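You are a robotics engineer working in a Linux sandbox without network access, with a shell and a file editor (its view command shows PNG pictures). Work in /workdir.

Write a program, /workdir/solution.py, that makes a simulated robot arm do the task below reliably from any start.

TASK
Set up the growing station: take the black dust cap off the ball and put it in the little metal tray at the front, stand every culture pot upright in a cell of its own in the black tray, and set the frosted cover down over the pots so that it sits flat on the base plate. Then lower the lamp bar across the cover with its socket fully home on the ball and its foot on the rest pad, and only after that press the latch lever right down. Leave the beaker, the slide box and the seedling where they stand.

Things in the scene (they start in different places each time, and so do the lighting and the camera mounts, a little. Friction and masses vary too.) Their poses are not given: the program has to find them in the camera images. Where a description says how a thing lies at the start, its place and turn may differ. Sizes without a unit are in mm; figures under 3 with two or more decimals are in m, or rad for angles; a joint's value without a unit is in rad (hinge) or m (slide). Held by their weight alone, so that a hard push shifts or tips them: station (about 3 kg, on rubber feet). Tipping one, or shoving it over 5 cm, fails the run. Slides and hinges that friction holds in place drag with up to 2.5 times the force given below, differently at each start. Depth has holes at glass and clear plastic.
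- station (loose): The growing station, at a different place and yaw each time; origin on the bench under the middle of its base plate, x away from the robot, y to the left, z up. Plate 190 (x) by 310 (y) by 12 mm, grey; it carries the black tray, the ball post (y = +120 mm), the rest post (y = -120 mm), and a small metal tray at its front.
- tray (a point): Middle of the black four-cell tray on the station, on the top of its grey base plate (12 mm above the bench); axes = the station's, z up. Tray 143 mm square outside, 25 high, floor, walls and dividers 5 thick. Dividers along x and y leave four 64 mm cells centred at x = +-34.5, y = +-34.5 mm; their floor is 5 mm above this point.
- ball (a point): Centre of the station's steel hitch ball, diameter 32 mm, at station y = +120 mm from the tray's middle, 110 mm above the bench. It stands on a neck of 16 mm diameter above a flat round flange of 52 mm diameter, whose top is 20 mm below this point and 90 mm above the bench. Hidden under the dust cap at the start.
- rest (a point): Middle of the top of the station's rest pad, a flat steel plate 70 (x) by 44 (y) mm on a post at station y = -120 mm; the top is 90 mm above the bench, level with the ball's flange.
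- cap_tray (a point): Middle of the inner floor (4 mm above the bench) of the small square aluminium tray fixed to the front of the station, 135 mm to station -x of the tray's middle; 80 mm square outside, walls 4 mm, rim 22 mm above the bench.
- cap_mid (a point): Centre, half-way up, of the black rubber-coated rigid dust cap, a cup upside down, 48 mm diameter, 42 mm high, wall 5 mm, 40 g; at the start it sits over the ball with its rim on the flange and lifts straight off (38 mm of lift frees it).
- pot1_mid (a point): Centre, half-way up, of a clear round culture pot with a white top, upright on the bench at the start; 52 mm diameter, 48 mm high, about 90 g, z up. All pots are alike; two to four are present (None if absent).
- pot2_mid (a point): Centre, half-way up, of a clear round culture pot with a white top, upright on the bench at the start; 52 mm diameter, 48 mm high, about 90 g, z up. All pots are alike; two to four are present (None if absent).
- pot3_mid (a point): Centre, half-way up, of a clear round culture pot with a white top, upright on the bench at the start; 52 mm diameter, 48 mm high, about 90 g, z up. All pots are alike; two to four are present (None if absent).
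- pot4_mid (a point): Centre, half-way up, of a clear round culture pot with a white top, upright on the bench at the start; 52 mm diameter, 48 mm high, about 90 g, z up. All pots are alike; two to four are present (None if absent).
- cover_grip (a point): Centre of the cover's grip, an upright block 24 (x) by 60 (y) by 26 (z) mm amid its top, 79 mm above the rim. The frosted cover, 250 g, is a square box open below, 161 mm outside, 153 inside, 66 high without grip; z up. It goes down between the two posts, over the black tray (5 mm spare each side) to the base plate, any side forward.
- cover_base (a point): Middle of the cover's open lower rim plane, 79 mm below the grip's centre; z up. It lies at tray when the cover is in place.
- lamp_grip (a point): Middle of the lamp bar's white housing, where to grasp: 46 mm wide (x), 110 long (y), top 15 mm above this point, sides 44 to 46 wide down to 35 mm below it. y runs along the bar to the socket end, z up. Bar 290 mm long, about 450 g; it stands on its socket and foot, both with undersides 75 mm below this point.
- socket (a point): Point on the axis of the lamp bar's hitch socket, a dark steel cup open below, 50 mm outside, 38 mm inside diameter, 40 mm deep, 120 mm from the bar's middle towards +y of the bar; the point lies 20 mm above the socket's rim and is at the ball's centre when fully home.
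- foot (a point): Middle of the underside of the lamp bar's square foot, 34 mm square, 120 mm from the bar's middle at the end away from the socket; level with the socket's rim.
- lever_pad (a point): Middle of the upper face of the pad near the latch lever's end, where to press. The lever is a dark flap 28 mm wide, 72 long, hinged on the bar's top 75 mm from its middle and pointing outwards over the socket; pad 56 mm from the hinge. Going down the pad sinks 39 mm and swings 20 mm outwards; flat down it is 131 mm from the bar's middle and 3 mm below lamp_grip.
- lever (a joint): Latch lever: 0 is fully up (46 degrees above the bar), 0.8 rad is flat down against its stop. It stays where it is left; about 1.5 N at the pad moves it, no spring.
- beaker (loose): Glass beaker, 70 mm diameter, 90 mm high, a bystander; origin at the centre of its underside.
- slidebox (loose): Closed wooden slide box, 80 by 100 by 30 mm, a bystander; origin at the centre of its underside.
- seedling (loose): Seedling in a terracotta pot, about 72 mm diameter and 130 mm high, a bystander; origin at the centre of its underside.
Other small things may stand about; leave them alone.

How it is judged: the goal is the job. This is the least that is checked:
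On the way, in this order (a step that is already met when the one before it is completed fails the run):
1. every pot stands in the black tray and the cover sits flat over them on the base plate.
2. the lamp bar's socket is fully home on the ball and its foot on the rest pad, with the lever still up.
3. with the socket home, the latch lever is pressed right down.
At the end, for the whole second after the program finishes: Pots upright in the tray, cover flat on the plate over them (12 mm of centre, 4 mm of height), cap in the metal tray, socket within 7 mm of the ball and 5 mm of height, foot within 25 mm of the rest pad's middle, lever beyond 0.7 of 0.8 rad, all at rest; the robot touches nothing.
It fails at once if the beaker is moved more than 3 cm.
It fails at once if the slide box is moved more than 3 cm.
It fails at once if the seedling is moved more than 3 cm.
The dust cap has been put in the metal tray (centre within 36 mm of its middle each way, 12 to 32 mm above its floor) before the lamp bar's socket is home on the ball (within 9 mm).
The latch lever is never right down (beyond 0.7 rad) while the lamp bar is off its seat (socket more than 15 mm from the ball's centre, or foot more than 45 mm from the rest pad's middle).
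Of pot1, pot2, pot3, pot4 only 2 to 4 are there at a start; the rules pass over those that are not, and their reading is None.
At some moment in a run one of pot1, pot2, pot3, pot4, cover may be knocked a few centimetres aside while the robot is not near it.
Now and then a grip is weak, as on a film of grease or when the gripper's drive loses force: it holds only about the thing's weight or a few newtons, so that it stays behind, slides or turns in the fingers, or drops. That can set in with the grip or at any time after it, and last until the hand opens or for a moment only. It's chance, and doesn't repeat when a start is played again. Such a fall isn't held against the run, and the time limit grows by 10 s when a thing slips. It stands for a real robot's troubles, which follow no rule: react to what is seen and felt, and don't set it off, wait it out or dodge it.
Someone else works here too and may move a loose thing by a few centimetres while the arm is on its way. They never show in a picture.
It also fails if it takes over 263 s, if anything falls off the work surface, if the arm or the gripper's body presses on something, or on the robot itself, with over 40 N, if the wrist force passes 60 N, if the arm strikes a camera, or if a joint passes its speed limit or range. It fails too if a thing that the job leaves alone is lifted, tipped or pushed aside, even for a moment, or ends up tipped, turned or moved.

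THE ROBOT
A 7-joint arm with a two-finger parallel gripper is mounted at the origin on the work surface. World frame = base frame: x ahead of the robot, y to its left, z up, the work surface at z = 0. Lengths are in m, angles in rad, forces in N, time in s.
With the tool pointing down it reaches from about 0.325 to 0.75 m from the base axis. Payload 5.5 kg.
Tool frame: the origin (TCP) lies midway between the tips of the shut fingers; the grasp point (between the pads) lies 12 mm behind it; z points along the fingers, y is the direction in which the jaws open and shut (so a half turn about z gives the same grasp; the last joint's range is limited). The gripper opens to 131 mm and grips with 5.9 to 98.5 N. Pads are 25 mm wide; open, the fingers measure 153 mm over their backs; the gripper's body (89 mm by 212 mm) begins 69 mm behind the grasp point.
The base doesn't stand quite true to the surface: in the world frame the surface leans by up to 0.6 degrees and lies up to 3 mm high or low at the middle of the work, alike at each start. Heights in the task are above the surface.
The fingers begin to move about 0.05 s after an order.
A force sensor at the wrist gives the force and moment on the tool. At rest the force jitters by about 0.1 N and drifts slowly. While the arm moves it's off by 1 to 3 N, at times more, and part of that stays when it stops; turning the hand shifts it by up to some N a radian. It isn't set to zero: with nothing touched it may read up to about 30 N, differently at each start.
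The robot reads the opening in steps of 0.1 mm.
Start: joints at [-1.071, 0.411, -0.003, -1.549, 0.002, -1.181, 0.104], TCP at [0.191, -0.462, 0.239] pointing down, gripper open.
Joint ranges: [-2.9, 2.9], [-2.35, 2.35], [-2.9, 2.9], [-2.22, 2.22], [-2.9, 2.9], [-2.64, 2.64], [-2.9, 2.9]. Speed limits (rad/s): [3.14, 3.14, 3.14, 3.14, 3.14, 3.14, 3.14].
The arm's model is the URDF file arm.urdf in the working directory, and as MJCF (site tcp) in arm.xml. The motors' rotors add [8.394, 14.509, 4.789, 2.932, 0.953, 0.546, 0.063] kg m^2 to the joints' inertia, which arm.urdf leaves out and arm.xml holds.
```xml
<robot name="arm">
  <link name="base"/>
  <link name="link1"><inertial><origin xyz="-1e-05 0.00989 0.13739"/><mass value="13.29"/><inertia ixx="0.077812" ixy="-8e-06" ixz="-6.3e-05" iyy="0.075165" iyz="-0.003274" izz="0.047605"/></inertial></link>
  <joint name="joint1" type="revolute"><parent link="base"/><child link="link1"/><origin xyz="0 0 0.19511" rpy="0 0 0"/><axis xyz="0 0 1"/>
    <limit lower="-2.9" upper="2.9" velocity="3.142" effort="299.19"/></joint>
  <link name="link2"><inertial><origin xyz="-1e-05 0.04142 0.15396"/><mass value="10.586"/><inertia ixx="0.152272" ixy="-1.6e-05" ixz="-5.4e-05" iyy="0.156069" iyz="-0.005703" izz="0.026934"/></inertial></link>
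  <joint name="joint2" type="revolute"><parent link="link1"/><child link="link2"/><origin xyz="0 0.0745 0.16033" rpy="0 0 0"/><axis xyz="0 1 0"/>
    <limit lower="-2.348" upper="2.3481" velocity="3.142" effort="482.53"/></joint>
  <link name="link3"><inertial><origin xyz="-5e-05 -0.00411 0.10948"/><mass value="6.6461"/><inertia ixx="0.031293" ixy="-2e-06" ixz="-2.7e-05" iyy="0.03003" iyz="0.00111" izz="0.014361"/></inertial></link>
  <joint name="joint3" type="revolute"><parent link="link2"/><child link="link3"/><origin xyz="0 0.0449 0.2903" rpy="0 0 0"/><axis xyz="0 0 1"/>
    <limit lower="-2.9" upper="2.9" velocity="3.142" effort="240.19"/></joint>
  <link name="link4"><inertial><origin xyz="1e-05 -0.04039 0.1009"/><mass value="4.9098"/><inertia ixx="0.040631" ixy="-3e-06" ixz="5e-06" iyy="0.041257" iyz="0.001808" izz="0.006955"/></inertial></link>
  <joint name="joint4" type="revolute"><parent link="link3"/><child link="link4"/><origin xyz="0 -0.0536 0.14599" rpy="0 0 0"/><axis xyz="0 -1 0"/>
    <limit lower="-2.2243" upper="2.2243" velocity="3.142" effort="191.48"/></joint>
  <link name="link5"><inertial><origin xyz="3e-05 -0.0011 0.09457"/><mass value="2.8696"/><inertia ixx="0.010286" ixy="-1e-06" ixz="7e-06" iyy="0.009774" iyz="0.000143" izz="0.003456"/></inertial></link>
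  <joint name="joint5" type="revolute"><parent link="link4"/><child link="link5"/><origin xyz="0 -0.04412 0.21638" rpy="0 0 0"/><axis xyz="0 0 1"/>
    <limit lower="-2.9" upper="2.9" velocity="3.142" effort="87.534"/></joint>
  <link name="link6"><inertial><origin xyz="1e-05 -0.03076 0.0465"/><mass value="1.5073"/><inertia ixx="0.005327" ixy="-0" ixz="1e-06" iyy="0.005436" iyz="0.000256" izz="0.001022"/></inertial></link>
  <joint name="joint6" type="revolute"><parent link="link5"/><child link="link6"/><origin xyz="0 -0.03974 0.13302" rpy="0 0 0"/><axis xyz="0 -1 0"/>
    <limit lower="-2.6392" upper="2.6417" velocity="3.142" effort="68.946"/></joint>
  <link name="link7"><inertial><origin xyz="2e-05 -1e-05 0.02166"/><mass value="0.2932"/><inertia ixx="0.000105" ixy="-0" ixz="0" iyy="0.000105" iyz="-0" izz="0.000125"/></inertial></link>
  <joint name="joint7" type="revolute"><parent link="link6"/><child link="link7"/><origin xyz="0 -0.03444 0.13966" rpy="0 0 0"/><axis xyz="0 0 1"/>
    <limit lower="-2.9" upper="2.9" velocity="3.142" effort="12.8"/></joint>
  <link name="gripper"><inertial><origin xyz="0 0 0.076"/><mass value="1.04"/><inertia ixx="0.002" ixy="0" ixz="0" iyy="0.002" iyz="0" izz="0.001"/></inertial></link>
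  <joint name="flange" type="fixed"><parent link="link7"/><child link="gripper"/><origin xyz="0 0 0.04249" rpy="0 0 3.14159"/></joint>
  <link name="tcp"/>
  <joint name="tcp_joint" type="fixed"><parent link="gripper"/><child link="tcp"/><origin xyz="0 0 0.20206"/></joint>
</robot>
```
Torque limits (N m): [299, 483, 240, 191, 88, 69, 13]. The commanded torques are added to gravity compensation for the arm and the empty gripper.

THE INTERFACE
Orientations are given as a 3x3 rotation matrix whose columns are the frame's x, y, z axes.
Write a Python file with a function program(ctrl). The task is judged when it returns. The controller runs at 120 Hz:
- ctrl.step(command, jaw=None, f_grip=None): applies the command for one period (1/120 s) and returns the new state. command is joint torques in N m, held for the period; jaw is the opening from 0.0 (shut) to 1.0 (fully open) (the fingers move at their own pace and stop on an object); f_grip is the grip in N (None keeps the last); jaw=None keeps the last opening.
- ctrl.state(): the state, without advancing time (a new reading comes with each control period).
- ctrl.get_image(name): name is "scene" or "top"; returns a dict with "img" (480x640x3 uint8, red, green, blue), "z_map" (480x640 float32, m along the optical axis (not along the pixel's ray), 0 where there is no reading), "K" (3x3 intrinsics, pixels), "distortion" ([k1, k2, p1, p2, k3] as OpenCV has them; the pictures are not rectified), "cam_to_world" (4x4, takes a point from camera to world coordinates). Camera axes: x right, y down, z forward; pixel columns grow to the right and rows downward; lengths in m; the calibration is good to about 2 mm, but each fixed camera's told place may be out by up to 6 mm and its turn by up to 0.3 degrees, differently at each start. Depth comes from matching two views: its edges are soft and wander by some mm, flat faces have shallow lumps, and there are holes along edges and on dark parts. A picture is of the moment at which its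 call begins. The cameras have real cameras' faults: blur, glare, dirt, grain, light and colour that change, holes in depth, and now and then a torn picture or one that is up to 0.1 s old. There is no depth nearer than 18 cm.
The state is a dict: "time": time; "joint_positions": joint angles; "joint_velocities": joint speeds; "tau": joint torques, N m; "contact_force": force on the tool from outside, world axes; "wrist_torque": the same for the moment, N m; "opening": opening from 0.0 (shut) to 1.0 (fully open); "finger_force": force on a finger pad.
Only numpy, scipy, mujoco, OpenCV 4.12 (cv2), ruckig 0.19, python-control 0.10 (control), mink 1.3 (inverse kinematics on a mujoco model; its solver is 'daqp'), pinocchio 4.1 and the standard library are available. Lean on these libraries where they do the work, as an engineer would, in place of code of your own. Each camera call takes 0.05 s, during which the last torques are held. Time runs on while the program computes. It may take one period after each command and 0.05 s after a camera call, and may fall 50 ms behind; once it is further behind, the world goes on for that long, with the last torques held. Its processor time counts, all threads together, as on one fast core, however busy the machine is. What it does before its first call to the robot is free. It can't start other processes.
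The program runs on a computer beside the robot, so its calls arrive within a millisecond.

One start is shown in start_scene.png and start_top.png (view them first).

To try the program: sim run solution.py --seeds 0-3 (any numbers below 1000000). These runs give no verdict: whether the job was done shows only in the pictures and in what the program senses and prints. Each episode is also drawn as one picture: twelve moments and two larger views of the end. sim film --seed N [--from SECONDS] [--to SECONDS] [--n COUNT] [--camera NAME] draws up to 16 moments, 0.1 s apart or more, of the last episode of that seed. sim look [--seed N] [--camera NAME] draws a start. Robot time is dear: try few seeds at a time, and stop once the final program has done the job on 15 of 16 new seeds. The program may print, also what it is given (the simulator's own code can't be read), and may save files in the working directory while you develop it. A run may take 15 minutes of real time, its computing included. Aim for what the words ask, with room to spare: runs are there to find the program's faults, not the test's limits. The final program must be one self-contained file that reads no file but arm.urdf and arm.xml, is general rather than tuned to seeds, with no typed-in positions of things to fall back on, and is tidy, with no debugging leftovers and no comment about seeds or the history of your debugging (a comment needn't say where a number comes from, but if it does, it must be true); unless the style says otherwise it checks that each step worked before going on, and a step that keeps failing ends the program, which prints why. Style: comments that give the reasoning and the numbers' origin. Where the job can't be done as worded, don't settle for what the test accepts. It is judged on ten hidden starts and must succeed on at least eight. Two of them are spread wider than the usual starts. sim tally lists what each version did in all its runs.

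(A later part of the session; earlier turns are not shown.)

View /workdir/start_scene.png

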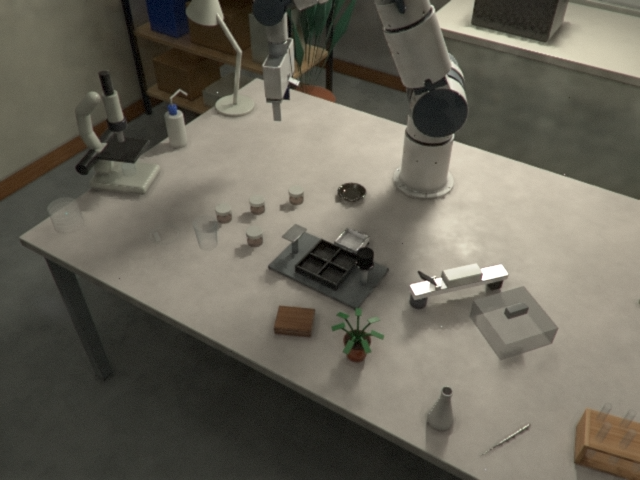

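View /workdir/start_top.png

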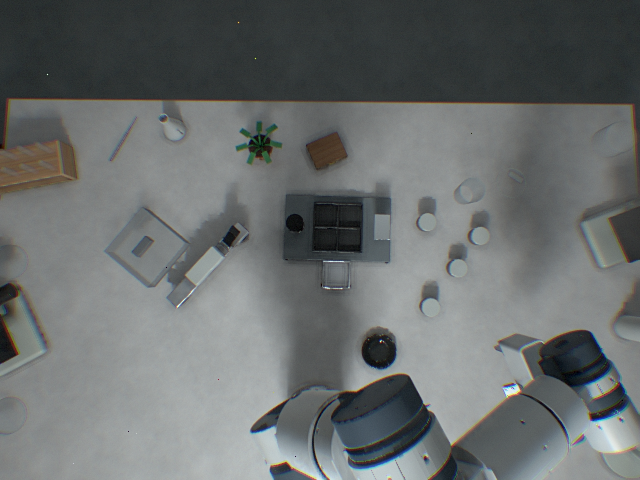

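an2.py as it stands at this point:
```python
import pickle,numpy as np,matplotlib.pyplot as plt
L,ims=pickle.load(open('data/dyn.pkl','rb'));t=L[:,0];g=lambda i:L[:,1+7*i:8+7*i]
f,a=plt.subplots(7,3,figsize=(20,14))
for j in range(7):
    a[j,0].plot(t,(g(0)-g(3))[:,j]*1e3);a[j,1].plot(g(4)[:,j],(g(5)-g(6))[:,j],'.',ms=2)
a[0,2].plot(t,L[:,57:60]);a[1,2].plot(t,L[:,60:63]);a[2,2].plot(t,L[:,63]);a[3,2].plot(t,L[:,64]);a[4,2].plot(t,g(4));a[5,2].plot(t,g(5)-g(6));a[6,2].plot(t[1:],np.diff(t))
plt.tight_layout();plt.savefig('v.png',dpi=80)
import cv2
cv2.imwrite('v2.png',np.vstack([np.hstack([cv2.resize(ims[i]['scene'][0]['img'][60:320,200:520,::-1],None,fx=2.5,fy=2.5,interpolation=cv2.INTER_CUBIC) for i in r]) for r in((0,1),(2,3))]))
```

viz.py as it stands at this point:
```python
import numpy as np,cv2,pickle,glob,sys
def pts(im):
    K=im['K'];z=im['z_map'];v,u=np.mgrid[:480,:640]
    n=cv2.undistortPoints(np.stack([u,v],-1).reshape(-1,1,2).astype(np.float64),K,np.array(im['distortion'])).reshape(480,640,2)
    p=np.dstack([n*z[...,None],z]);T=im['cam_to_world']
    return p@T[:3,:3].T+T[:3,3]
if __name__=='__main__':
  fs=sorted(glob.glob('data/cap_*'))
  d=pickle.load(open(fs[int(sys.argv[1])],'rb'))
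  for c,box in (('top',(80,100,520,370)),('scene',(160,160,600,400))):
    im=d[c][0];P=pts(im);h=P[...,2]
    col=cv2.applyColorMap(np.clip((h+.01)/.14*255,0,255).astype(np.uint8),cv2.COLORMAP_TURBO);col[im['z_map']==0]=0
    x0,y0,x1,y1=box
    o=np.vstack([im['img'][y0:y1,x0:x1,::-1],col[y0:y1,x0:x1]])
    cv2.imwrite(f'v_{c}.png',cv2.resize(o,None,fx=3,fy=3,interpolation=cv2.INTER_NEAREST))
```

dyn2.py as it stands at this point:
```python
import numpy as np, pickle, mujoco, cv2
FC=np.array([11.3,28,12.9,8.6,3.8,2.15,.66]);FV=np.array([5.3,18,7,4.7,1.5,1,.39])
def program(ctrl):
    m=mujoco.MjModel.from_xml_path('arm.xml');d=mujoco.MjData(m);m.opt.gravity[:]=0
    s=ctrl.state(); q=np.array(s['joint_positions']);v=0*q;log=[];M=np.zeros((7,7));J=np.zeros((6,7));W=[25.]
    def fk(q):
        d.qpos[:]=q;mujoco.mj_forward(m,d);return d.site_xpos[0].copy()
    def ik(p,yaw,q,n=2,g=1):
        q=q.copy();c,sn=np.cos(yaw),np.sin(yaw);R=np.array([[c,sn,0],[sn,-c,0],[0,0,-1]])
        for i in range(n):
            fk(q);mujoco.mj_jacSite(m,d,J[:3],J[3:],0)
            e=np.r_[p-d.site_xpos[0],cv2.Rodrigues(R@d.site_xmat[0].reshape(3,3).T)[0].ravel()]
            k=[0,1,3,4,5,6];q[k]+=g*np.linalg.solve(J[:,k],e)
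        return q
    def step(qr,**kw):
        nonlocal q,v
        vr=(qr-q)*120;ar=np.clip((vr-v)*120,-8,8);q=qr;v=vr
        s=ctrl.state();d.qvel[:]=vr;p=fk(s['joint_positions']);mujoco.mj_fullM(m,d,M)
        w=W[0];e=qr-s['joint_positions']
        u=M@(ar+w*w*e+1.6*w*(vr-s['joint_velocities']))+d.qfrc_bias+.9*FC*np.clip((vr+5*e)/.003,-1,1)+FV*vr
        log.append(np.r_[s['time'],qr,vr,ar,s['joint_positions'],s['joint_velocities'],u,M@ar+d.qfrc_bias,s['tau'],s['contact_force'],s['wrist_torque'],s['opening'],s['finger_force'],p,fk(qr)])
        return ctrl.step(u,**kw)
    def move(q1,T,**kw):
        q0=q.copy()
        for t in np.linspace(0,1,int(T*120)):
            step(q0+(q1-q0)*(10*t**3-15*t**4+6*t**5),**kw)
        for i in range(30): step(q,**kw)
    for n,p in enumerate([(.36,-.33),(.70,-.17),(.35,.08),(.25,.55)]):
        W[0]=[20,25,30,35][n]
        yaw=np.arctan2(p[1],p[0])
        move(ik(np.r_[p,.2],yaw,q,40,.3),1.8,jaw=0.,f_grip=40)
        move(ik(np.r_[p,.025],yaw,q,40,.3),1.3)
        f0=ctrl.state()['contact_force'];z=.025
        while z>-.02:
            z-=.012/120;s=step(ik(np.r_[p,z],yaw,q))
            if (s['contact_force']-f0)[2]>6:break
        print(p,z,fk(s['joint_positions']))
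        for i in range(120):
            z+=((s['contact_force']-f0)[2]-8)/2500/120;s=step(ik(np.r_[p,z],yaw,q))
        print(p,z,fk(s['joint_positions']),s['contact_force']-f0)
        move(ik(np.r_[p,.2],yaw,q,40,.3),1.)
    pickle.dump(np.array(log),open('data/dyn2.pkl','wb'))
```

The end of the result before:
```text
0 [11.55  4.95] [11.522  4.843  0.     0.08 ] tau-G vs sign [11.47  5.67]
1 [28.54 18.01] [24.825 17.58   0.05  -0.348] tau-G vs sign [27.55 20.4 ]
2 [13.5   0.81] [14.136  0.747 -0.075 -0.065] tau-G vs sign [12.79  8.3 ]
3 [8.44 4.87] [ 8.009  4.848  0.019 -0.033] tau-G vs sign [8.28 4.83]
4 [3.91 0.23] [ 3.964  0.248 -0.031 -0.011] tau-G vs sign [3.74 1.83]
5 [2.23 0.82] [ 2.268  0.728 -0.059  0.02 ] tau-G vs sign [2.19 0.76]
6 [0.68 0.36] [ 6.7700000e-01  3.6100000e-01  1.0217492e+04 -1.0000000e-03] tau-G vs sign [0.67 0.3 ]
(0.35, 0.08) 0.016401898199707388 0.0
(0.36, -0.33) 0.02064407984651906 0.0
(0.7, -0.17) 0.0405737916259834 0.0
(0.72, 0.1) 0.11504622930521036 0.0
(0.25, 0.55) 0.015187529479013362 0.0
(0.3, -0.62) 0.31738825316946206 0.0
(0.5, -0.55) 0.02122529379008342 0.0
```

```bash
cd /workdir; sed -i 's/(.70,-.17)/(.735,-.16)/' dyn2.py; sim run dyn2.py --seeds 0
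cat > an2.py <<'E'
import pickle,numpy as np,matplotlib.pyplot as plt
L=pickle.load(open('data/dyn2.pkl','rb'));t=L[:,0];g=lambda i:L[:,1+7*i:8+7*i]
f,a=plt.subplots(5,1,figsize=(20,14))
a[0].plot(t,(g(0)-g(3))*1e3);a[1].plot(t,(L[:,65:68]-L[:,68:71])*1e3);a[2].plot(t,L[:,57:60]);a[3].plot(t,g(5));a[4].plot(t,g(4)-g(1))
plt.tight_layout();plt.savefig('v.png',dpi=80)
E
python3 an2.py
```

View /workdir/v.png

```text
seed 0: ran (33.57 s)
  peaks (forces smoothed over 0.04 s; joint_speed as a share of its limit): {'wrist_N': 9.78, 'joint_speed': 0.64}
  printed:
    (0.36, -0.33) 0.0011000000000000976 [ 0.36009209 -0.32986246  0.00121175]
    (0.36, -0.33) 0.0008969414694017019 [ 0.36013651 -0.33000413  0.00123603] [0.15206986 1.53610534 9.54782114]
    (0.735, -0.16) -0.0002999999999999026 [ 7.34948683e-01 -1.60136030e-01 -1.86233958e-04]
    (0.735, -0.16) -0.0010642314962879013 [ 7.35093108e-01 -1.60215632e-01 -1.43789036e-04] [-0.46344802  1.33450969  7.41116815]
    (0.35, 0.08) -0.0019999999999999033 [ 0.35002607  0.08012604 -0.00203525]
    (0.35, 0.08) -0.002044819547297634 [ 0.35018937  0.08020453 -0.00196038] [-0.47169373  0.62217417  8.03639263]
    (0.25, 0.55) -0.005299999999999904 [ 0.25002536  0.54976296 -0.00542076]
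    (0.25, 0.55) -0.005817094443493951 [ 0.25022396  0.55024974 -0.00544107] [-1.06686729  0.13336272  8.2354559 ]
seed 0 drawn, picture: /workdir/pics/film_16_0.png
1 run
```

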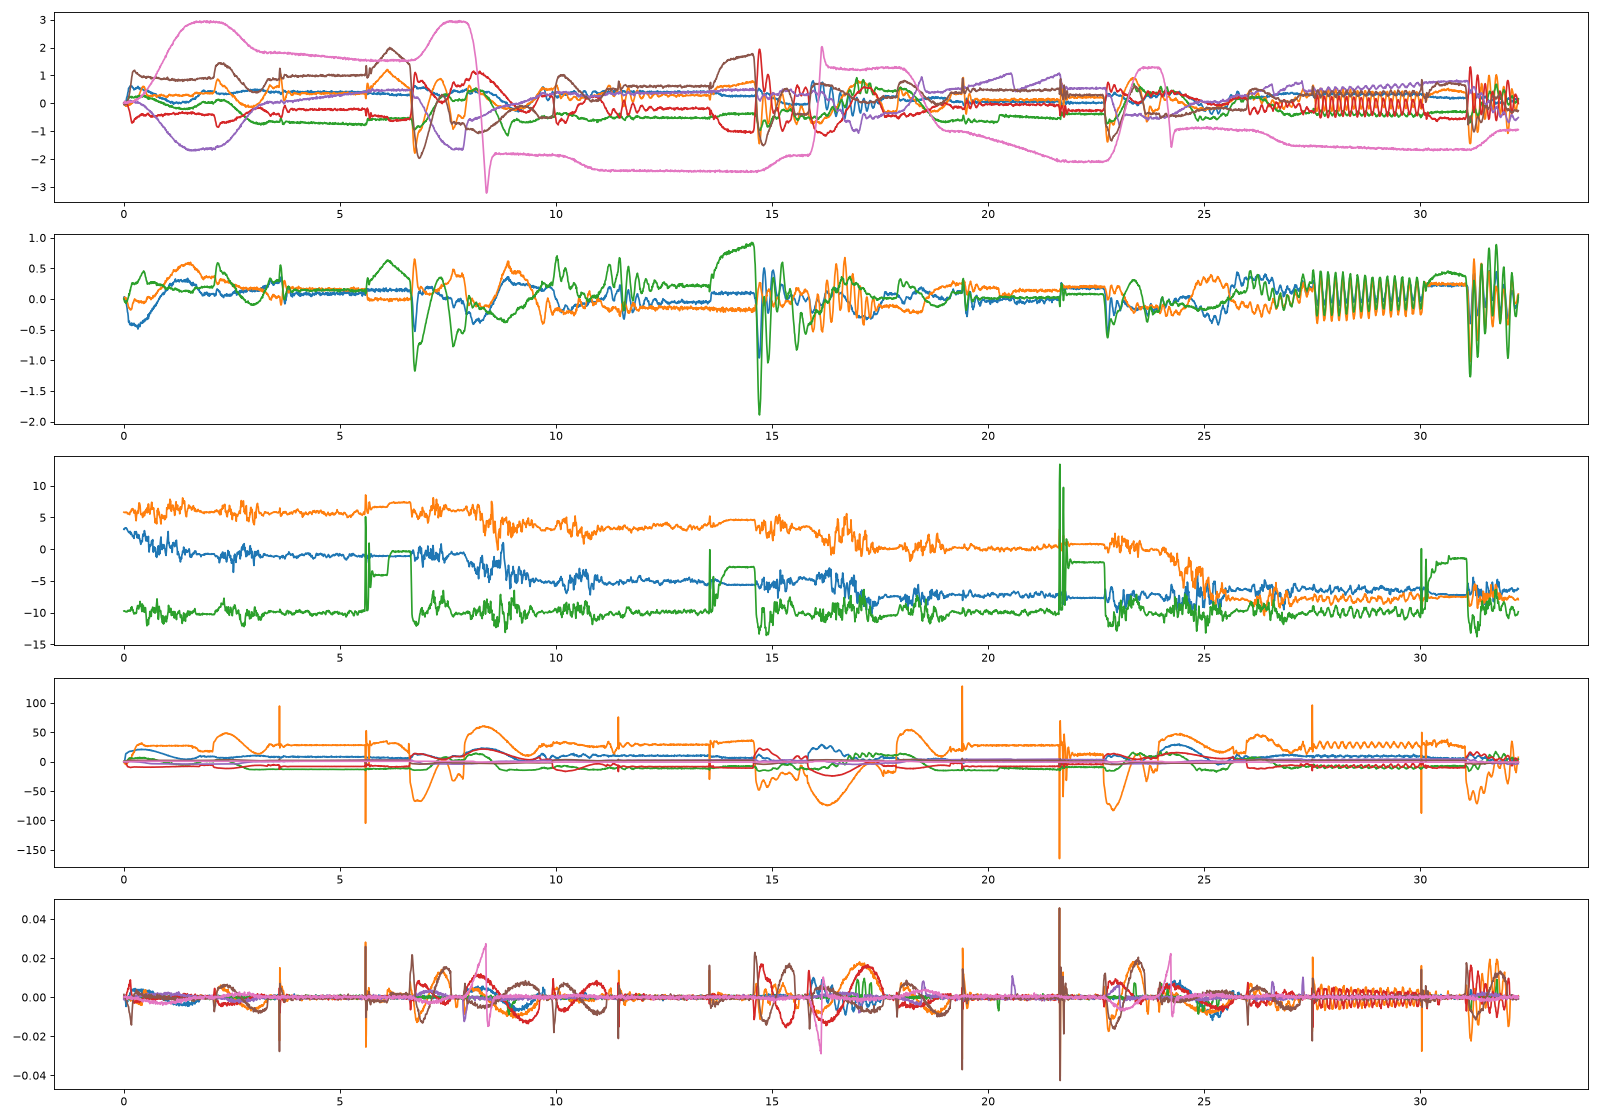

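```bash
cd /workdir; cat > an4.py <<'E'
from viz import *
fs=sorted(glob.glob('data/cap_*'));rows=[]
for i in (0,9):
  D=pickle.load(open(fs[i],'rb'));r=[]
  ims=D['top'];Z=np.array([m['z_map'] for m in ims]);n=(Z>0).sum(0);zm=Z.sum(0)/np.maximum(n,1)
  for z in (Z[0],Z[1],zm):
    im=dict(ims[0]);im['z_map']=z;h=pts(im)[...,2]
    col=cv2.applyColorMap(np.clip((h+.01)/.14*255,0,255).astype(np.uint8),cv2.COLORMAP_TURBO);col[z==0]=0
    r.append(col[140:340,110:510])
  r.append(ims[0]['img'][140:340,110:510,::-1])
  rows+= [np.hstack(r[:2]),np.hstack(r[2:])]
cv2.imwrite('v.png',cv2.resize(np.vstack(rows),None,fx=2,fy=2,interpolation=cv2.INTER_NEAREST))
E
python3 an4.py
```

View /workdir/v.png

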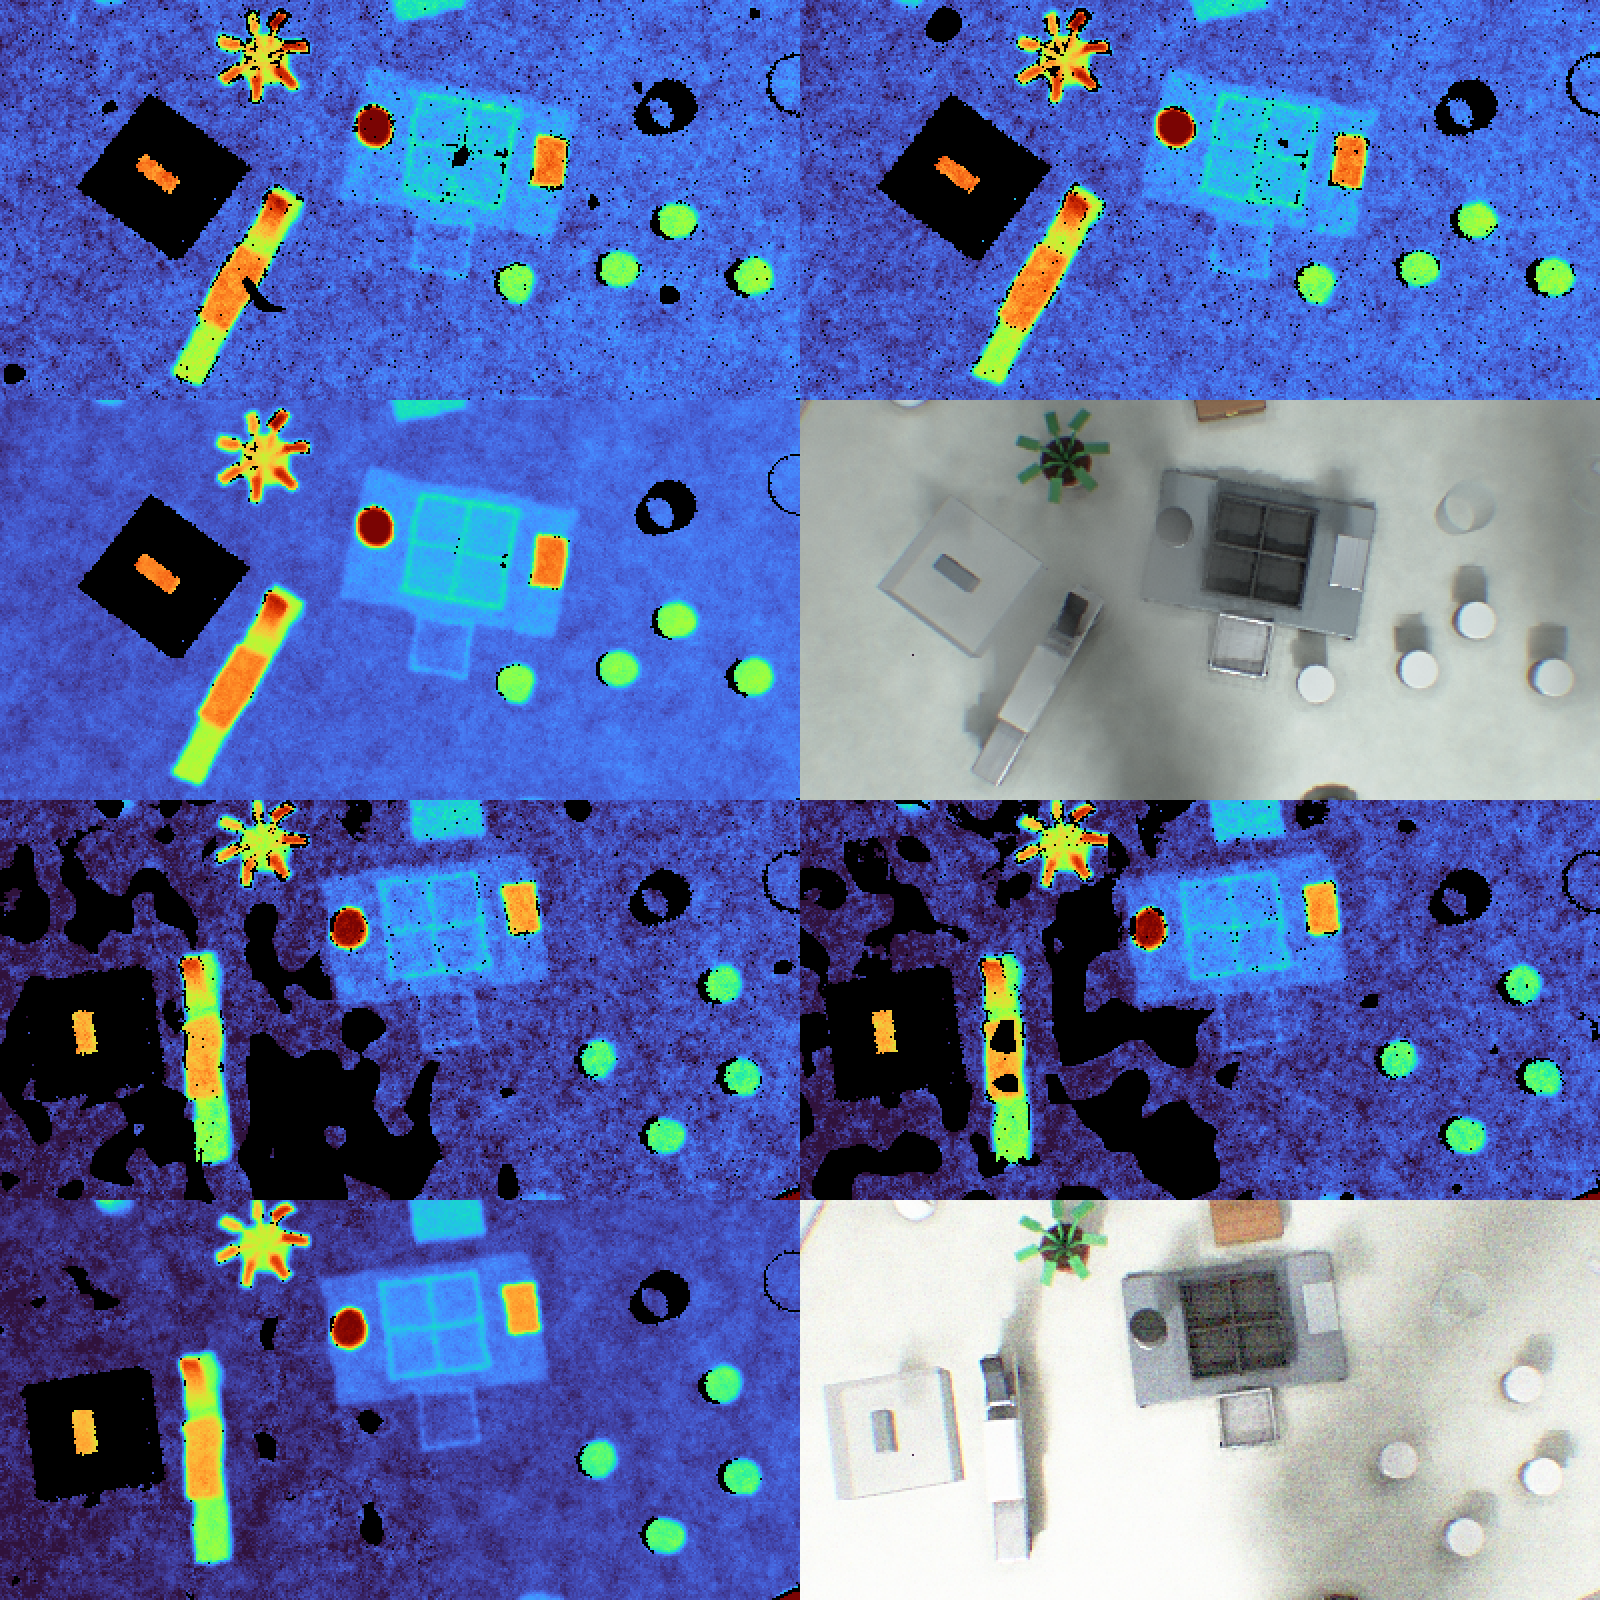

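```bash
cd /workdir; cat > an5.py <<'E'
from viz import *
import matplotlib.pyplot as plt
fs=sorted(glob.glob('data/cap_*'))
f,a=plt.subplots(4,2,figsize=(18,14))
for col,(i,seed) in enumerate(((2,(.42,.36)),(4,(.52,.35)))):
  D=pickle.load(open(fs[i],'rb'));PP={}
  for c in D:
    Z=np.array([m['z_map'] for m in D[c]]);n=(Z>0).sum(0);im=dict(D[c][0]);im['z_map']=Z.sum(0)/np.maximum(n,1);P=pts(im)[n>1]
    k=(abs(P[:,2])<.02)&(np.hypot(P[:,0]-seed[0],P[:,1]-seed[1])<.25);P[:,2]-=np.median(P[k,2]);PP[c]=P
  P=PP['top'];k=(P[:,2]>.08)&(P[:,2]<.1)&(abs(P[:,0]-seed[0])<.08)&(abs(P[:,1]-seed[1])<.08);c0=np.median(P[k,:2],0)
  k=(P[:,2]>.05)&(abs(P[:,0]-c0[0])<.05)&(abs(P[:,1]-c0[1])<.16);c0=P[k,:2].mean(0);V=np.linalg.svd(P[k,:2]-c0)[2]
  for r,c in enumerate(PP):
    Q=np.c_[(PP[c][:,:2]-c0)@V.T,PP[c][:,2]]*1e3;k=(abs(Q[:,0])<170)&(abs(Q[:,1])<(12 if r==0 else 35))
    a[r,col].scatter(Q[k,0],Q[k,2],c=Q[k,1],s=4);a[r,col].grid()
    k=(abs(Q[:,0])<170)&(abs(Q[:,1])<45)&(Q[:,2]>35);a[2+r,col].scatter(Q[k,0],Q[k,1],c=Q[k,2],s=14);a[2+r,col].grid()
plt.tight_layout();plt.savefig('v.png',dpi=80)
E
python3 an5.py; python3 -c "
import mujoco;print(mujoco.__version__);print(mujoco.mj_multiRay.__doc__)"
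```

View /workdir/v.png

```text
3.10.0
mj_multiRay(m: mujoco._structs.MjModel, d: mujoco._structs.MjData, pnt: typing.Annotated[numpy.typing.NDArray[numpy.float64], "[3, 1]"], vec: typing.Annotated[numpy.typing.NDArray[numpy.float64], "[m, 1]"], geomgroup: typing.Annotated[numpy.typing.NDArray[numpy.uint8], "[6, 1]"] | None, flg_static: bool, bodyexclude: typing.SupportsInt | typing.SupportsIndex, geomid: typing.Annotated[numpy.typing.NDArray[numpy.int32], "[m, 1]", "flags.writeable"], dist: typing.Annotated[numpy.typing.NDArray[numpy.float64], "[m, 1]", "flags.writeable"], normal: typing.Annotated[numpy.typing.NDArray[numpy.float64], "[m, 1]", "flags.writeable"] | None, nray: typing.SupportsInt | typing.SupportsIndex, cutoff: typing.SupportsFloat | typing.SupportsIndex) -> None

Intersect multiple rays emanating from a single point, compute normals if given. Similar semantics to mj_ray, but vec, normal and dist are arrays. Geoms further than cutoff are ignored.
```

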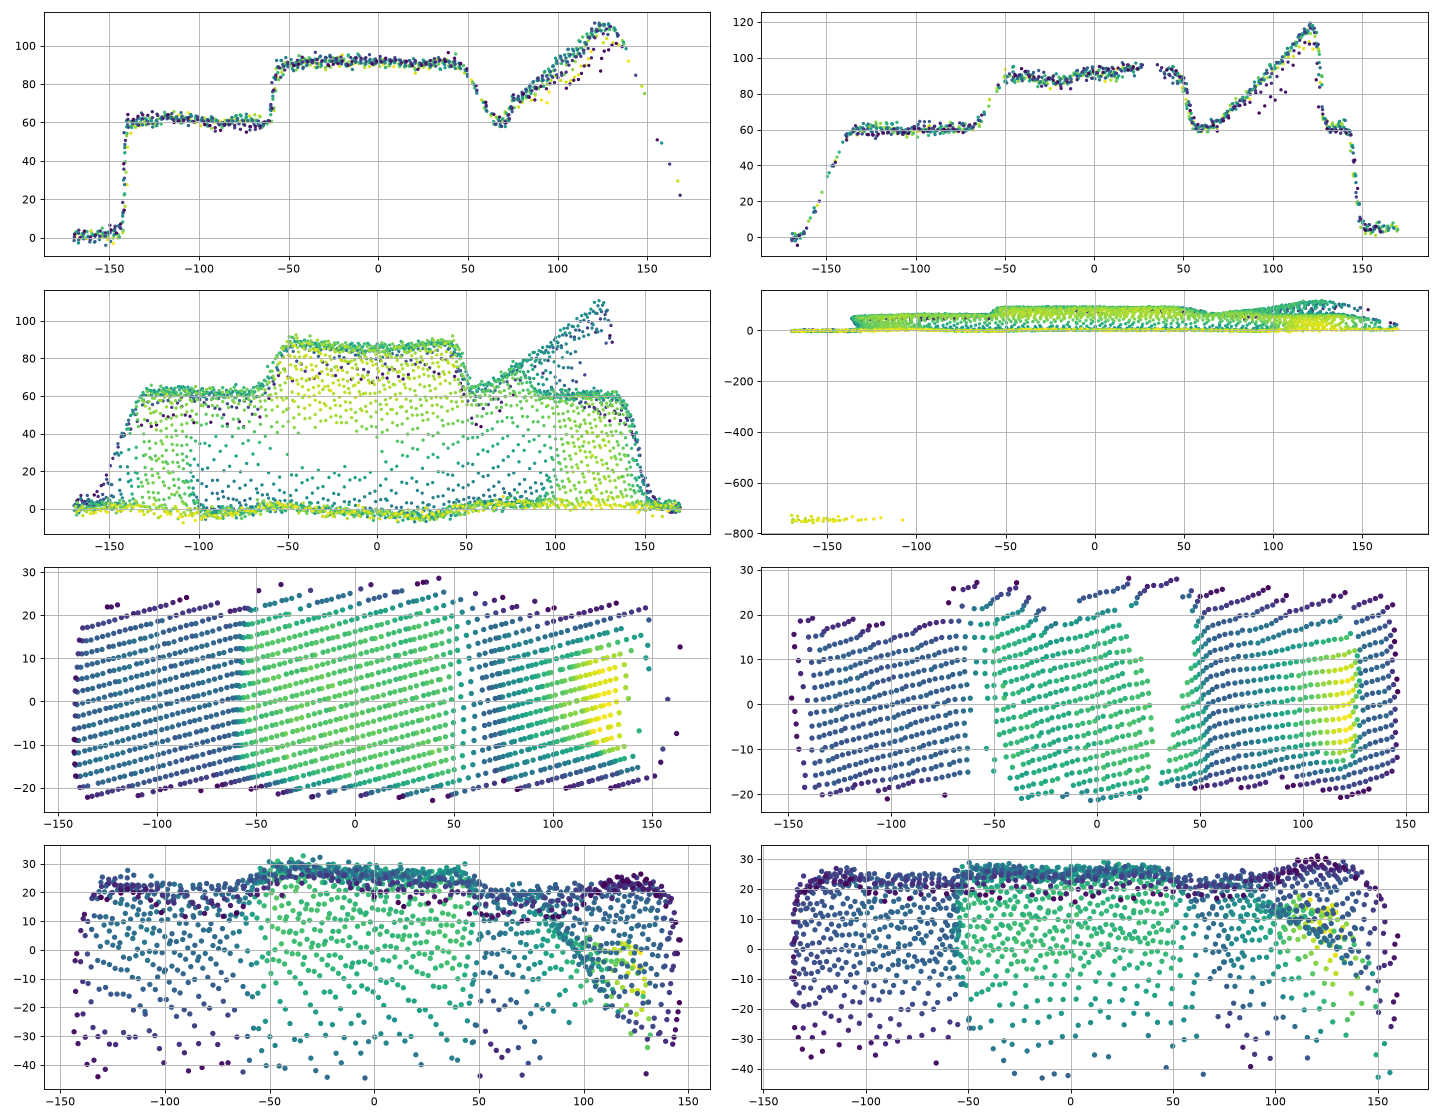

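```bash
cd /workdir; cat > p1.py <<'E'
"""Set up the growing station: cap off, pots in, cover on, lamp bar on, latch down.

The arm parks out of sight, the cameras survey the bench, and the first step of
the job that is not yet done is carried out; then it surveys again.  So every
step is checked by the next look, and a thing that was dropped, knocked or
moved is simply found anew.

All poses are in the bench frame (the base frame, levelled so that the bench is
z = 0), in m and rad.  Sizes of things are those of the task description unless
a comment says otherwise.
"""
from collections import Counter

import cv2
import mujoco
import numpy as np
import ruckig
from scipy.spatial import cKDTree
from scipy.spatial.transform import Rotation

MM = 1e-3
DT = 1 / 120


class Retry(Exception):
    """This attempt at a step went wrong; look again and carry on from what is seen."""


class GiveUp(Exception):
    """The job cannot be finished."""


# ---------------------------------------------------------------- geometry

def pose(x=0.0, y=0.0, z=0.0, yaw=0.0, pitch=0.0, roll=0.0):
    T = np.eye(4)
    T[:3, :3] = Rotation.from_euler("ZYX", [yaw, pitch, roll]).as_matrix()
    T[:3, 3] = x, y, z
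    return T


def apply(T, points):
    return np.asarray(points) @ T[:3, :3].T + T[:3, 3]


def heading(T):
    return np.arctan2(T[1, 0], T[0, 0])


def lean(T):
    return np.arccos(np.clip(T[2, 2], -1, 1))


def wrap(angle, period=2 * np.pi):
    return (angle + period / 2) % period - period / 2


def gap(a, b):
    """Horizontal distance between two points."""
    return np.hypot(a[0] - b[0], a[1] - b[1])


def grid(xs, ys, z=0.0):
    x, y = np.meshgrid(xs, ys)
    return np.c_[x.ravel(), y.ravel(), np.full(x.size, z)]


def plane_frame(slope_x, slope_y, height):
    """Frame lying in the plane z = slope_x * x + slope_y * y + height."""
    return pose(z=height, pitch=-np.arctan(slope_x), roll=np.arctan(slope_y))


# ---------------------------------------------------------------- models of the things

def box(sx, sy, z0, z1, x=0, y=0, clear=False, roll=0):
    """MJCF for a box given in mm; geom group 1 marks clear plastic."""
    return (f'<geom type="box" size="{sx / 2e3} {sy / 2e3} {(z1 - z0) / 2e3}" euler="{roll} 0 0" '
            f'pos="{x * MM} {y * MM} {(z0 + z1) / 2e3}" group="{int(clear)}"/>')


def cylinder(diameter, z0, z1, y=0, clear=False):
    return (f'<geom type="cylinder" size="{diameter / 2e3} {(z1 - z0) / 2e3}" '
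            f'pos="0 {y * MM} {(z0 + z1) / 2e3}" group="{int(clear)}"/>')


def walls(offsets, length, thickness, z0, z1, x=0):
    return "".join(box(thickness, length, z0, z1, x=x + o) + box(length, thickness, z0, z1, x=x, y=o)
                   for o in offsets)


class Shape:
    """A solid model that can be ray-cast; its origin is the middle of its underside."""

    def __init__(self, geoms, spacing, frame=""):
        self.model = mujoco.MjModel.from_xml_string(
            f"<mujoco><worldbody><frame {frame}>{geoms}</frame></worldbody></mujoco>")
        self.data = mujoco.MjData(self.model)
        mujoco.mj_forward(self.model, self.data)
        # Probes: points on the upper faces, `spacing` apart, for the coarse search.
        ticks = np.arange(-round(0.2 / spacing), round(0.2 / spacing) + 1) * spacing
        eye = np.array([0, 0, 50.0])
        rays = (grid(ticks, ticks) - eye) / eye[2]
        depth, clear = self.cast(np.eye(4), eye, rays)
        hit = np.isfinite(depth)
        self.probes, self.clear = eye + rays[hit] * depth[hit, None], clear[hit]
        self.low = np.r_[self.probes[:, :2].min(0) - spacing, 0]
        self.high = self.probes.max(0) + [spacing, spacing, 0]
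        self.corners = np.vstack([grid(*np.c_[self.low, self.high][:2], z) for z in (0, self.high[2])])

    def cast(self, T, eye, rays):
        """Distance along each ray to the model at pose T (inf if missed), and where it is clear."""
        n = len(rays)
        geom, depth = np.empty(n, np.int32), np.empty(n)
        mujoco.mj_multiRay(self.model, self.data, (eye - T[:3, 3]) @ T[:3, :3], (rays @ T[:3, :3]).ravel(),
                           None, True, -1, geom, depth, None, n, 100.0)
        return np.where(geom < 0, np.inf, depth), (geom >= 0) & (self.model.geom_group[geom] == 1)

    def covers(self, T, points, margin):
        """Which points lie over or under the model's outline at pose T."""
        p = apply(np.linalg.inv(T), points)[:, :2]
        return ((p > self.low[:2] - margin) & (p < self.high[:2] + margin)).all(1)


# The beam's height, the lid's depth and the pad's thickness are read off the camera pictures.
STATION = Shape(box(190, 310, 0, 12) + box(143, 143, 12, 17) + walls((-69, 0, 69), 143, 5, 17, 37)
                + box(70, 44, 84, 90, y=-120) + cylinder(20, 12, 84, y=-120)
                + box(80, 80, 0, 4, x=-135) + walls((-38, 38), 80, 4, 4, 22, x=-135), 14 * MM)
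POT_GEOMS = cylinder(51, 0, 38, clear=True) + cylinder(52, 38, 48)
POT = Shape(POT_GEOMS, 7 * MM)
CAP = Shape(cylinder(48, 0, 42), 7 * MM)
COVER = Shape(box(161, 161, 0, 66, clear=True) + box(24, 60, 66, 92), 8 * MM)
BAR_GEOMS = (box(44, 290, 40, 60) + box(46, 110, 60, 90) + cylinder(50, 0, 40, y=120)
             + box(34, 34, 0, 40, y=-120))
BAR = Shape(BAR_GEOMS + box(28, 72, 90, 98, y=100, roll=46), 9 * MM)


# ---------------------------------------------------------------- cameras

class View:
    """Several frames of one camera, averaged and rectified.

    Depth noise (4 to 5 mm a frame) and stray holes change from frame to frame, so
    averaging removes most of them; the holes that stay are glass and clear plastic.
    """

    def __init__(self, frames):
        first = frames[0]
        self.K, self.told = np.array(first["K"]), np.array(first["cam_to_world"])
        maps = cv2.initUndistortRectifyMap(self.K, np.array(first["distortion"], float), None, self.K,
                                           first["z_map"].shape[::-1], cv2.CV_32FC1)

        def rectified_sum(images):
            return cv2.remap(np.sum(images, 0, dtype=np.float32), *maps, cv2.INTER_LINEAR)

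        count = rectified_sum([f["z_map"] > 0 for f in frames])
        self.valid = count > 0.5
        self.depth = rectified_sum([f["z_map"] for f in frames]) / np.maximum(count, 0.5)
        self.grey = rectified_sum([cv2.cvtColor(f["img"], cv2.COLOR_RGB2GRAY) for f in frames])

    def place(self, T):
        """Set the camera's pose and with it the position of every pixel."""
        self.eye = T[:3, 3]
        to_ray = T[:3, :3] @ np.linalg.inv(self.K)
        self.to_pixel = np.linalg.inv(to_ray)
        rows, cols = (np.arange(n, dtype=np.float32) for n in self.depth.shape)
        a, b, c = to_ray.T.astype(np.float32)
        self.rays = (cols[:, None] * a + c)[None] + (rows[:, None] * b)[:, None]
        self.points = self.eye.astype(np.float32) + self.rays * self.depth[..., None]
        self.height = np.where(self.valid, self.points[..., 2], np.nan)
        return self

    def pixels(self, points):
        """Row and column at which the points appear, kept inside the picture."""
        p = (points - self.eye) @ self.to_pixel.T
        rows, cols = self.depth.shape
        return (np.clip(p[..., 1] / p[..., 2] + 0.5, 0, rows - 1).astype(int),
                np.clip(p[..., 0] / p[..., 2] + 0.5, 0, cols - 1).astype(int))

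    def window(self, shape, T):
        r, c = self.pixels(apply(T, shape.corners))
        return np.s_[max(r.min() - 5, 0):r.max() + 6, max(c.min() - 5, 0):c.max() + 6]

    def render(self, shape, T, window):
        rays = self.rays[window]
        depth, clear = shape.cast(T, self.eye, rays.reshape(-1, 3))
        return depth.reshape(rays.shape[:2]), clear.reshape(rays.shape[:2])

    def work_points(self, stride=1):
        """Measured points within the arm's reach, without the parked arm and its base."""
        p = self.points[::stride, ::stride][self.valid[::stride, ::stride]]
        return p[in_reach(p, 0.17) & (p[:, 2] > -0.03) & (p[:, 2] < 0.26)]

    def bench_plane(self):
        """Slopes and height of the bench: a least-squares plane, trimmed of what stands on it."""
        p = self.work_points(3).astype(float)
        A, keep = np.c_[p[:, :2], np.ones(len(p))], abs(p[:, 2] - np.median(p[:, 2])) < 15 * MM
        for _ in range(6):
            plane = np.linalg.lstsq(A[keep], p[keep, 2], rcond=None)[0]
            residual = p[:, 2] - A @ plane
            keep = abs(residual) < 2.3 * residual[keep].std()
        return plane


def in_reach(points, margin=0.0):
    r = np.hypot(points[..., 0], points[..., 1])
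    return (r > 0.325 - margin) & (r < 0.75 + margin) & (points[..., 0] > 0.11)


def agreement(view, shape, probes):
    """0 to 1: how well probes (..., n, 3) of a model match what the view shows.

    Low, high and clear faces count alike however large they are, so that a small
    telling part, such as the cover's grip, is not outvoted.
    """
    seen = view.height[view.pixels(probes)]
    hole = np.isnan(seen)
    match = np.clip(1.6 - abs(np.nan_to_num(seen) - probes[..., 2]) / (8 * MM), 0, 1)
    score = np.where(shape.clear, hole, np.where(hole, 0.4, match))
    part = np.where(shape.clear, 2, shape.probes[:, 2] > 0.8 * shape.high[2])
    weight = 1 / np.bincount(part)[part]
    return score @ (weight / weight.sum())


def search(view, shape, seeds, yaws, anchor=(0, 0, 0)):
    """Upright pose that agrees best, with the model's anchor point at one of the seeds."""
    best, found = -1, None
    for yaw in yaws if len(seeds) else ():
        T = pose(yaw=yaw)
        origins = seeds - apply(T, anchor)
        score = agreement(view, shape, origins[:, None] + apply(T, shape.probes))
        if score.max() > best:
            best, found = score.max(), pose(*origins[score.argmax()], yaw)
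    return found


def flat_points(view, height, stride):
    """Middles of level patches, about 20 mm across, that lie at the given height."""
    near = (abs(view.height - height) < 9 * MM).astype(np.float32)
    inside = (cv2.blur(near, (5, 5)) > 0.85) & view.valid
    p = view.points[::stride, ::stride][inside[::stride, ::stride]].astype(float)
    p[:, 2] = height
    return p[in_reach(p, 0.08)]


SLIDE, PLANAR, FREE = (0, 1), (0, 1, 3), range(6)   # which arguments of pose() a fit may change


def fit(views, shape, T, free=PLANAR, rounds=6):
    """Refine a pose by drawing the model as the cameras would see it (robust Gauss-Newton)."""
    def soft(image):
        return cv2.GaussianBlur(image.astype(np.float32), (0, 0), 1.0)

    def drawn(T):
        out = []
        for view, window in zip(views, windows):
            depth, clear = view.render(shape, T, window)
            out += [soft(np.minimum(depth, -view.eye[2] / view.rays[window][..., 2])), soft(clear)]
        return out

    def flat(images):
        return np.concatenate([image.ravel() for image in images])

    windows = [view.window(shape, T) for view in views]
    seen = flat(i for v, w in zip(views, windows) for i in (v.depth[w], soft(~v.valid[w])))
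    usable = flat(i for v, w in zip(views, windows) for i in (v.valid[w], np.ones_like(v.valid[w])))
    # Each probing step moves the model's outline by about half a pixel.
    sizes = np.r_[[1.5 * MM] * 3, [1.5 * MM / shape.high[:2].max()] * 3]
    steps = np.diag(sizes)[list(free)]
    for i in range(rounds):
        images = drawn(T)
        # Edges wander by some 0.7 pixel, so steep places are trusted less than flat ones.
        noise = flat(np.hypot(0.15 if k % 2 else 3 * MM, 0.7 * np.hypot(*np.gradient(image)))
                     for k, image in enumerate(images))
        if i % 2 == 0:
            J = np.array([flat(drawn(T @ pose(*s))) - flat(drawn(T @ pose(*-s))) for s in steps]).T / 2
        residual = (seen - flat(images)) / noise
        weight = usable / (1 + (residual / 2.5) ** 2)
        A = J / noise[:, None]
        move = np.linalg.solve((A.T * weight) @ A + np.eye(len(steps)), (A.T * weight) @ residual)
        T = T @ pose(*(np.clip(move, -4, 4) @ steps))
    return T
E
cat > t1.py <<'E'
from p1 import *
import pickle,glob,time
np.set_printoptions(precision=1,suppress=True)
def d(A,B): return np.r_[(A[:2,3]-B[:2,3])*1e3,np.degrees(wrap(heading(A)-heading(B),np.pi))]
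out=[]
for f in sorted(glob.glob('data/cap_*')):
    D=pickle.load(open(f,'rb'));t0=time.process_time();V=[]
    for c in('top','scene'):
        v=View(D[c]);v.place(v.told);v.T=np.linalg.inv(plane_frame(*v.bench_plane()))@v.told;V.append(v.place(v.T))
    top,sc=V;t1=time.process_time()
    seeds=flat_points(top,.091,2);yaws=np.radians(np.arange(0,360,6))
    S=search(top,STATION,seeds,yaws,(0,-.12,.091));C=search(top,COVER,seeds,yaws[:30],(0,0,.091));B=search(top,BAR,seeds,yaws,(0,0,.091));t2=time.process_time()
    S1=fit([top],STATION,S);S2=fit([sc],STATION,S1,rounds=8);t3=time.process_time()
    sc.place(S1@np.linalg.inv(S2)@sc.T)
    print(f[-12:],len(seeds),'t %.2f %.2f %.2f'%(t1-t0,t2-t1,t3-t2),'station',d(S1,S),d(S1,S2),'%.2f'%agreement(top,STATION,apply(S1,STATION.probes)),S1[:2,3]*1e3)
    img=cv2.resize(D['top'][0]['img'][...,::-1],None,fx=1,fy=1)
    for n,sh,T in(('cover',COVER,C),('bar',BAR,B)):
        T1=fit([top],sh,T);T2=fit([sc],sh,T1);print('   ',n,d(T1,T),d(T1,T2),'%.2f'%agreement(top,sh,apply(T1,sh.probes)),T1[:2,3]*1e3)
    s=flat_points(top,.048,1)
    while len(s):
        T=search(top,POT,s,[0],(0,0,.048));T1=fit([top],POT,T,SLIDE);T2=fit([sc],POT,T1,SLIDE)
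        print('    pot',d(T1,T)[:2],d(T1,T2)[:2],'%.2f'%agreement(top,POT,apply(T1,POT.probes)),T1[:2,3]*1e3)
        s=s[np.hypot(*(s[:,:2]-T[:2,3]).T)>.04]
E
OMP_NUM_THREADS=1 python3 t1.py
```

```text
20977913.pkl 189 t 0.06 0.20 0.13 station [-3.  -5.7  0.5] [11.1 -1.3  0.1] 0.72 [602.5 -72.2]
    cover [ 0.4  2.5 -0.9] [-0.3 -2.9 -0.1] 0.98 [567.7 338.6]
    bar [-4.6 -0.8  1. ] [-0.6 -2.7 -0.2] 0.56 [418.8 232.1]
    pot [ 4.4 -2.7] [-0.5 -0.8] 0.85 [ 502.2 -370.8]
    pot [ 2.5 -2.4] [-1.3 -3. ] 0.76 [ 423.3 -473.7]
    pot [ 0.2 -4.8] [ 1.9 -2.5] 0.84 [ 418.  -146.5]
    pot [ 2.8 -4.9] [-0.3 -1.4] 0.72 [ 435.8 -288.7]
20977914.pkl 168 t 0.05 0.19 0.12 station [ 2.8 -4.9 -1.9] [-4.5  9.3  0.1] 0.73 [ 634.  -100.4]
    cover [-0.2  1.7  0.9] [-0.4  0.  -0.2] 0.98 [459.6 132.9]
    bar [ 7.1 -1.1  2.8] [-0.5 -0.6  0.3] 0.68 [563.6 336.8]
    pot [-2.2 -3. ] [0.2 0.5] 0.80 [ 406.  -168.3]
    pot [ 3.7 -4.8] [-1.2  2.8] 0.76 [ 602.9 -363.1]
52_70368.pkl 172 t 0.05 0.18 0.13 station [-4.3 -2.9  1.9] [-0.7 -0.7 -0.6] 0.78 [672.4 -22.6]
    cover [ 1.1  0.4 -2.7] [-2.  -0.1  0.3] 0.98 [636.5 330.7]
    bar [ 3.2 -4.5  1.6] [-4.2  0.4 -0. ] 0.59 [428.4 333.3]
    pot [ 2.3 -4.9] [-2.4 -1.6] 0.82 [ 534.3 -315.7]
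    pot [ 3.7 -4.8] [ 1.6 -2.1] 0.70 [ 624.9 -348.7]
    pot [ 1.4 -0.5] [-2.1 -1.2] 0.81 [ 344.  -304.2]
583_2349.pkl 166 t 0.04 0.18 0.12 station [-4.6 -3.6  2.4] [ 8.  -7.2  0.5] 0.77 [ 588.5 -172.9]
    cover [-1.1  0.2 -3. ] [ 3.1  2.3 -0.2] 0.99 [410.5 316.3]
    bar [ 1.1  5.9 -2.5] [ 2.   0.5 -1.2] 0.55 [621.4 249.7]
    pot [-0.7 -6. ] [-1.6 -1.2] 0.84 [ 436.5 -511.4]
    pot [ 2.7 -4.8] [-0.3  0.6] 0.84 [ 524.  -458.9]
    pot [ 1.1 -1.9] [-1.3  0.9] 0.87 [ 399.3 -313.5]
26_12597.pkl 157 t 0.04 0.16 0.12 station [ 0.2 -7.   0.6] [-5.5  5.6 -0.2] 0.72 [ 640.8 -121.5]
    cover [-3.7  1.9  0. ] [ 2.2 -2.4 -0.6] 0.98 [456.5 555.9]
    bar [ 6.1  3.5 -1.2] [ 1.7 -1.6  0.6] 0.55 [526.5 261.5]
    pot [ 3.3 -3.1] [0.6 0.5] 0.73 [ 435.3 -254.2]
    pot [-1.5 -7.7] [2.7 0.6] 0.67 [ 436.5 -408.5]
10_27872.pkl 171 t 0.04 0.19 0.12 station [-4.7 -4.5  1.2] [-3.7 -1.6 -0.4] 0.72 [591.9  52. ]
    cover [-1.  -1.2  2. ] [-1.6 -2.9 -0.1] 0.97 [511.5 480.1]
    bar [-1.8  7.2 -3. ] [-0.5 -2.7  0.5] 0.55 [503.6 336.1]
    pot [ 2.8 -1.9] [ 2.5 -1.7] 0.85 [ 568.9 -262. ]
    pot [ 3.7 -5.9] [ 2.9 -2.4] 0.75 [ 409.3 -448.1]
64_29677.pkl 176 t 0.05 0.20 0.12 station [ 2.3 -3.7 -1.8] [-10.2  -2.    0.7] 0.82 [621.5 -18.7]
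    cover [ 1.7  8.2 -0.6] [ 5.6  3.  -0.7] 0.98 [398.2 423.3]
    bar [-1.9 -0.3  0.1] [ 4.7  0.9 -0.7] 0.82 [531.8 167.9]
    pot [-3.6 -4.8] [-3.3  1.1] 0.87 [ 432.2 -443.4]
    pot [-0.7 -5.1] [-6.4  2.3] 0.81 [ 357.1 -358. ]
    pot [ 2.2 -2.1] [-1.9 -0. ] 0.79 [ 449.4 -252.5]
    pot [ 3.4 -6. ] [-2.2  3.2] 0.69 [ 495.8 -329.4]
81_16516.pkl 180 t 0.04 0.20 0.13 station [-0.5 -1.2 -0.1] [ 5.  -5.5  0.2] 0.82 [687.9 -47.9]
    cover [-0.7 -1.1  2.8] [-1.3 -1.1  0.4] 0.99 [469.3 179.3]
    bar [-2.4  9.9 -1.8] [ 3.9 -3.7  0.7] 0.57 [561.4 331.2]
    pot [-1.2 -2.3] [ 2.1 -2.7] 0.88 [ 406.3 -332.8]
    pot [ 0.1 -3.6] [ 2. -0.] 0.83 [ 585.3 -363.1]
    pot [ 4.2 -4.5] [-2.  -1.5] 0.82 [ 471.5 -413.6]
172_1619.pkl 173 t 0.05 0.19 0.12 station [-3.2 -6.6  0.5] [-4.  -0.1  0.2] 0.78 [638.2 -68.1]
    cover [-4.1  4.7  2.7] [ 1.9 -0.2 -0.3] 0.96 [366.4 416. ]
    bar [ 4.5  2.2 -2.4] [ 1.1  0.1 -0.5] 0.68 [527.6 257.6]
    pot [ 0.4 -3. ] [-1.6  4. ] 0.83 [ 353.2 -397.3]
    pot [-2.3 -1.6] [-0.9  2.7] 0.86 [ 471.6 -369.7]
    pot [-3.3 -4.4] [1.4 2. ] 0.75 [ 290.6 -320.7]
    pot [-0.1 -3.1] [-2.2 -1. ] 0.65 [ 622.6 -303.9]
10_30189.pkl 174 t 0.05 0.19 0.12 station [ 2.1 -5.8 -0.3] [12.1 -1.7 -0.2] 0.77 [647.3 -31.7]
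    cover [1.3 3.8 2.1] [-1.3 -1.2  0.1] 0.96 [503.7 454.6]
    bar [-8.2  1.2 -2. ] [ 0.  -1.3  0.9] 0.54 [468.1 293. ]
    pot [ 2.2 -3.8] [-0.5 -0.8] 0.81 [ 551.2 -440.2]
    pot [-0.  -3.9] [0.1 0.3] 0.77 [ 449.  -257.3]
    pot [-4.7 -3.8] [ 0.4 -1.7] 0.79 [ 339.5 -345. ]
    pot [ 4.7 -2.3] [-2.4  1.7] 0.70 [ 417.7 -458.7]
68_45887.pkl 152 t 0.05 0.17 0.13 station [-3.  -4.7  1.2] [-4.8  4.5  0.3] 0.73 [663.2 -67.1]
    cover [-1.   1.8  0. ] [ 1.9  0.5 -0.4] 0.98 [439.3 295.7]
    bar [-5.7  0.1  2.8] [ 2.3  0.5 -0.8] 0.52 [523.8 457.9]
    pot [-0.3 -5.8] [-2.  1.] 0.75 [ 417.3 -367.4]
    pot [ 1.3 -2.9] [-3.1  1.8] 0.57 [ 475.4 -279.9]
    pot [-1.8  1.7] [12.3  4.3] 0.44 [451.8 520.7]
    pot [ 9.9 10.5] [-10.6   6.8] 0.18 [595.6 395.1]
72_20424.pkl 185 t 0.05 0.21 0.13 station [-5.5 -4.6  1.7] [ 3.  -3.4 -2.9] 0.79 [593.3 -61.8]
    cover [ 5.2 -1.9 -2.9] [-16.2  -4.    2.4] 0.97 [529.6 257.6]
    bar [ 1.1  6.7 -0.4] [-22.  -5.   3.] 0.61 [412.9 402.8]
    pot [ 3.3 -2.6] [11.7 -1. ] 0.86 [ 594.3 -343.5]
    pot [-0.8 -2.7] [  3.6 -11.1] 0.85 [ 361.  -242.3]
    pot [-0.7 -8. ] [ 10.8 -12.4] 0.81 [ 337.  -424.3]
```

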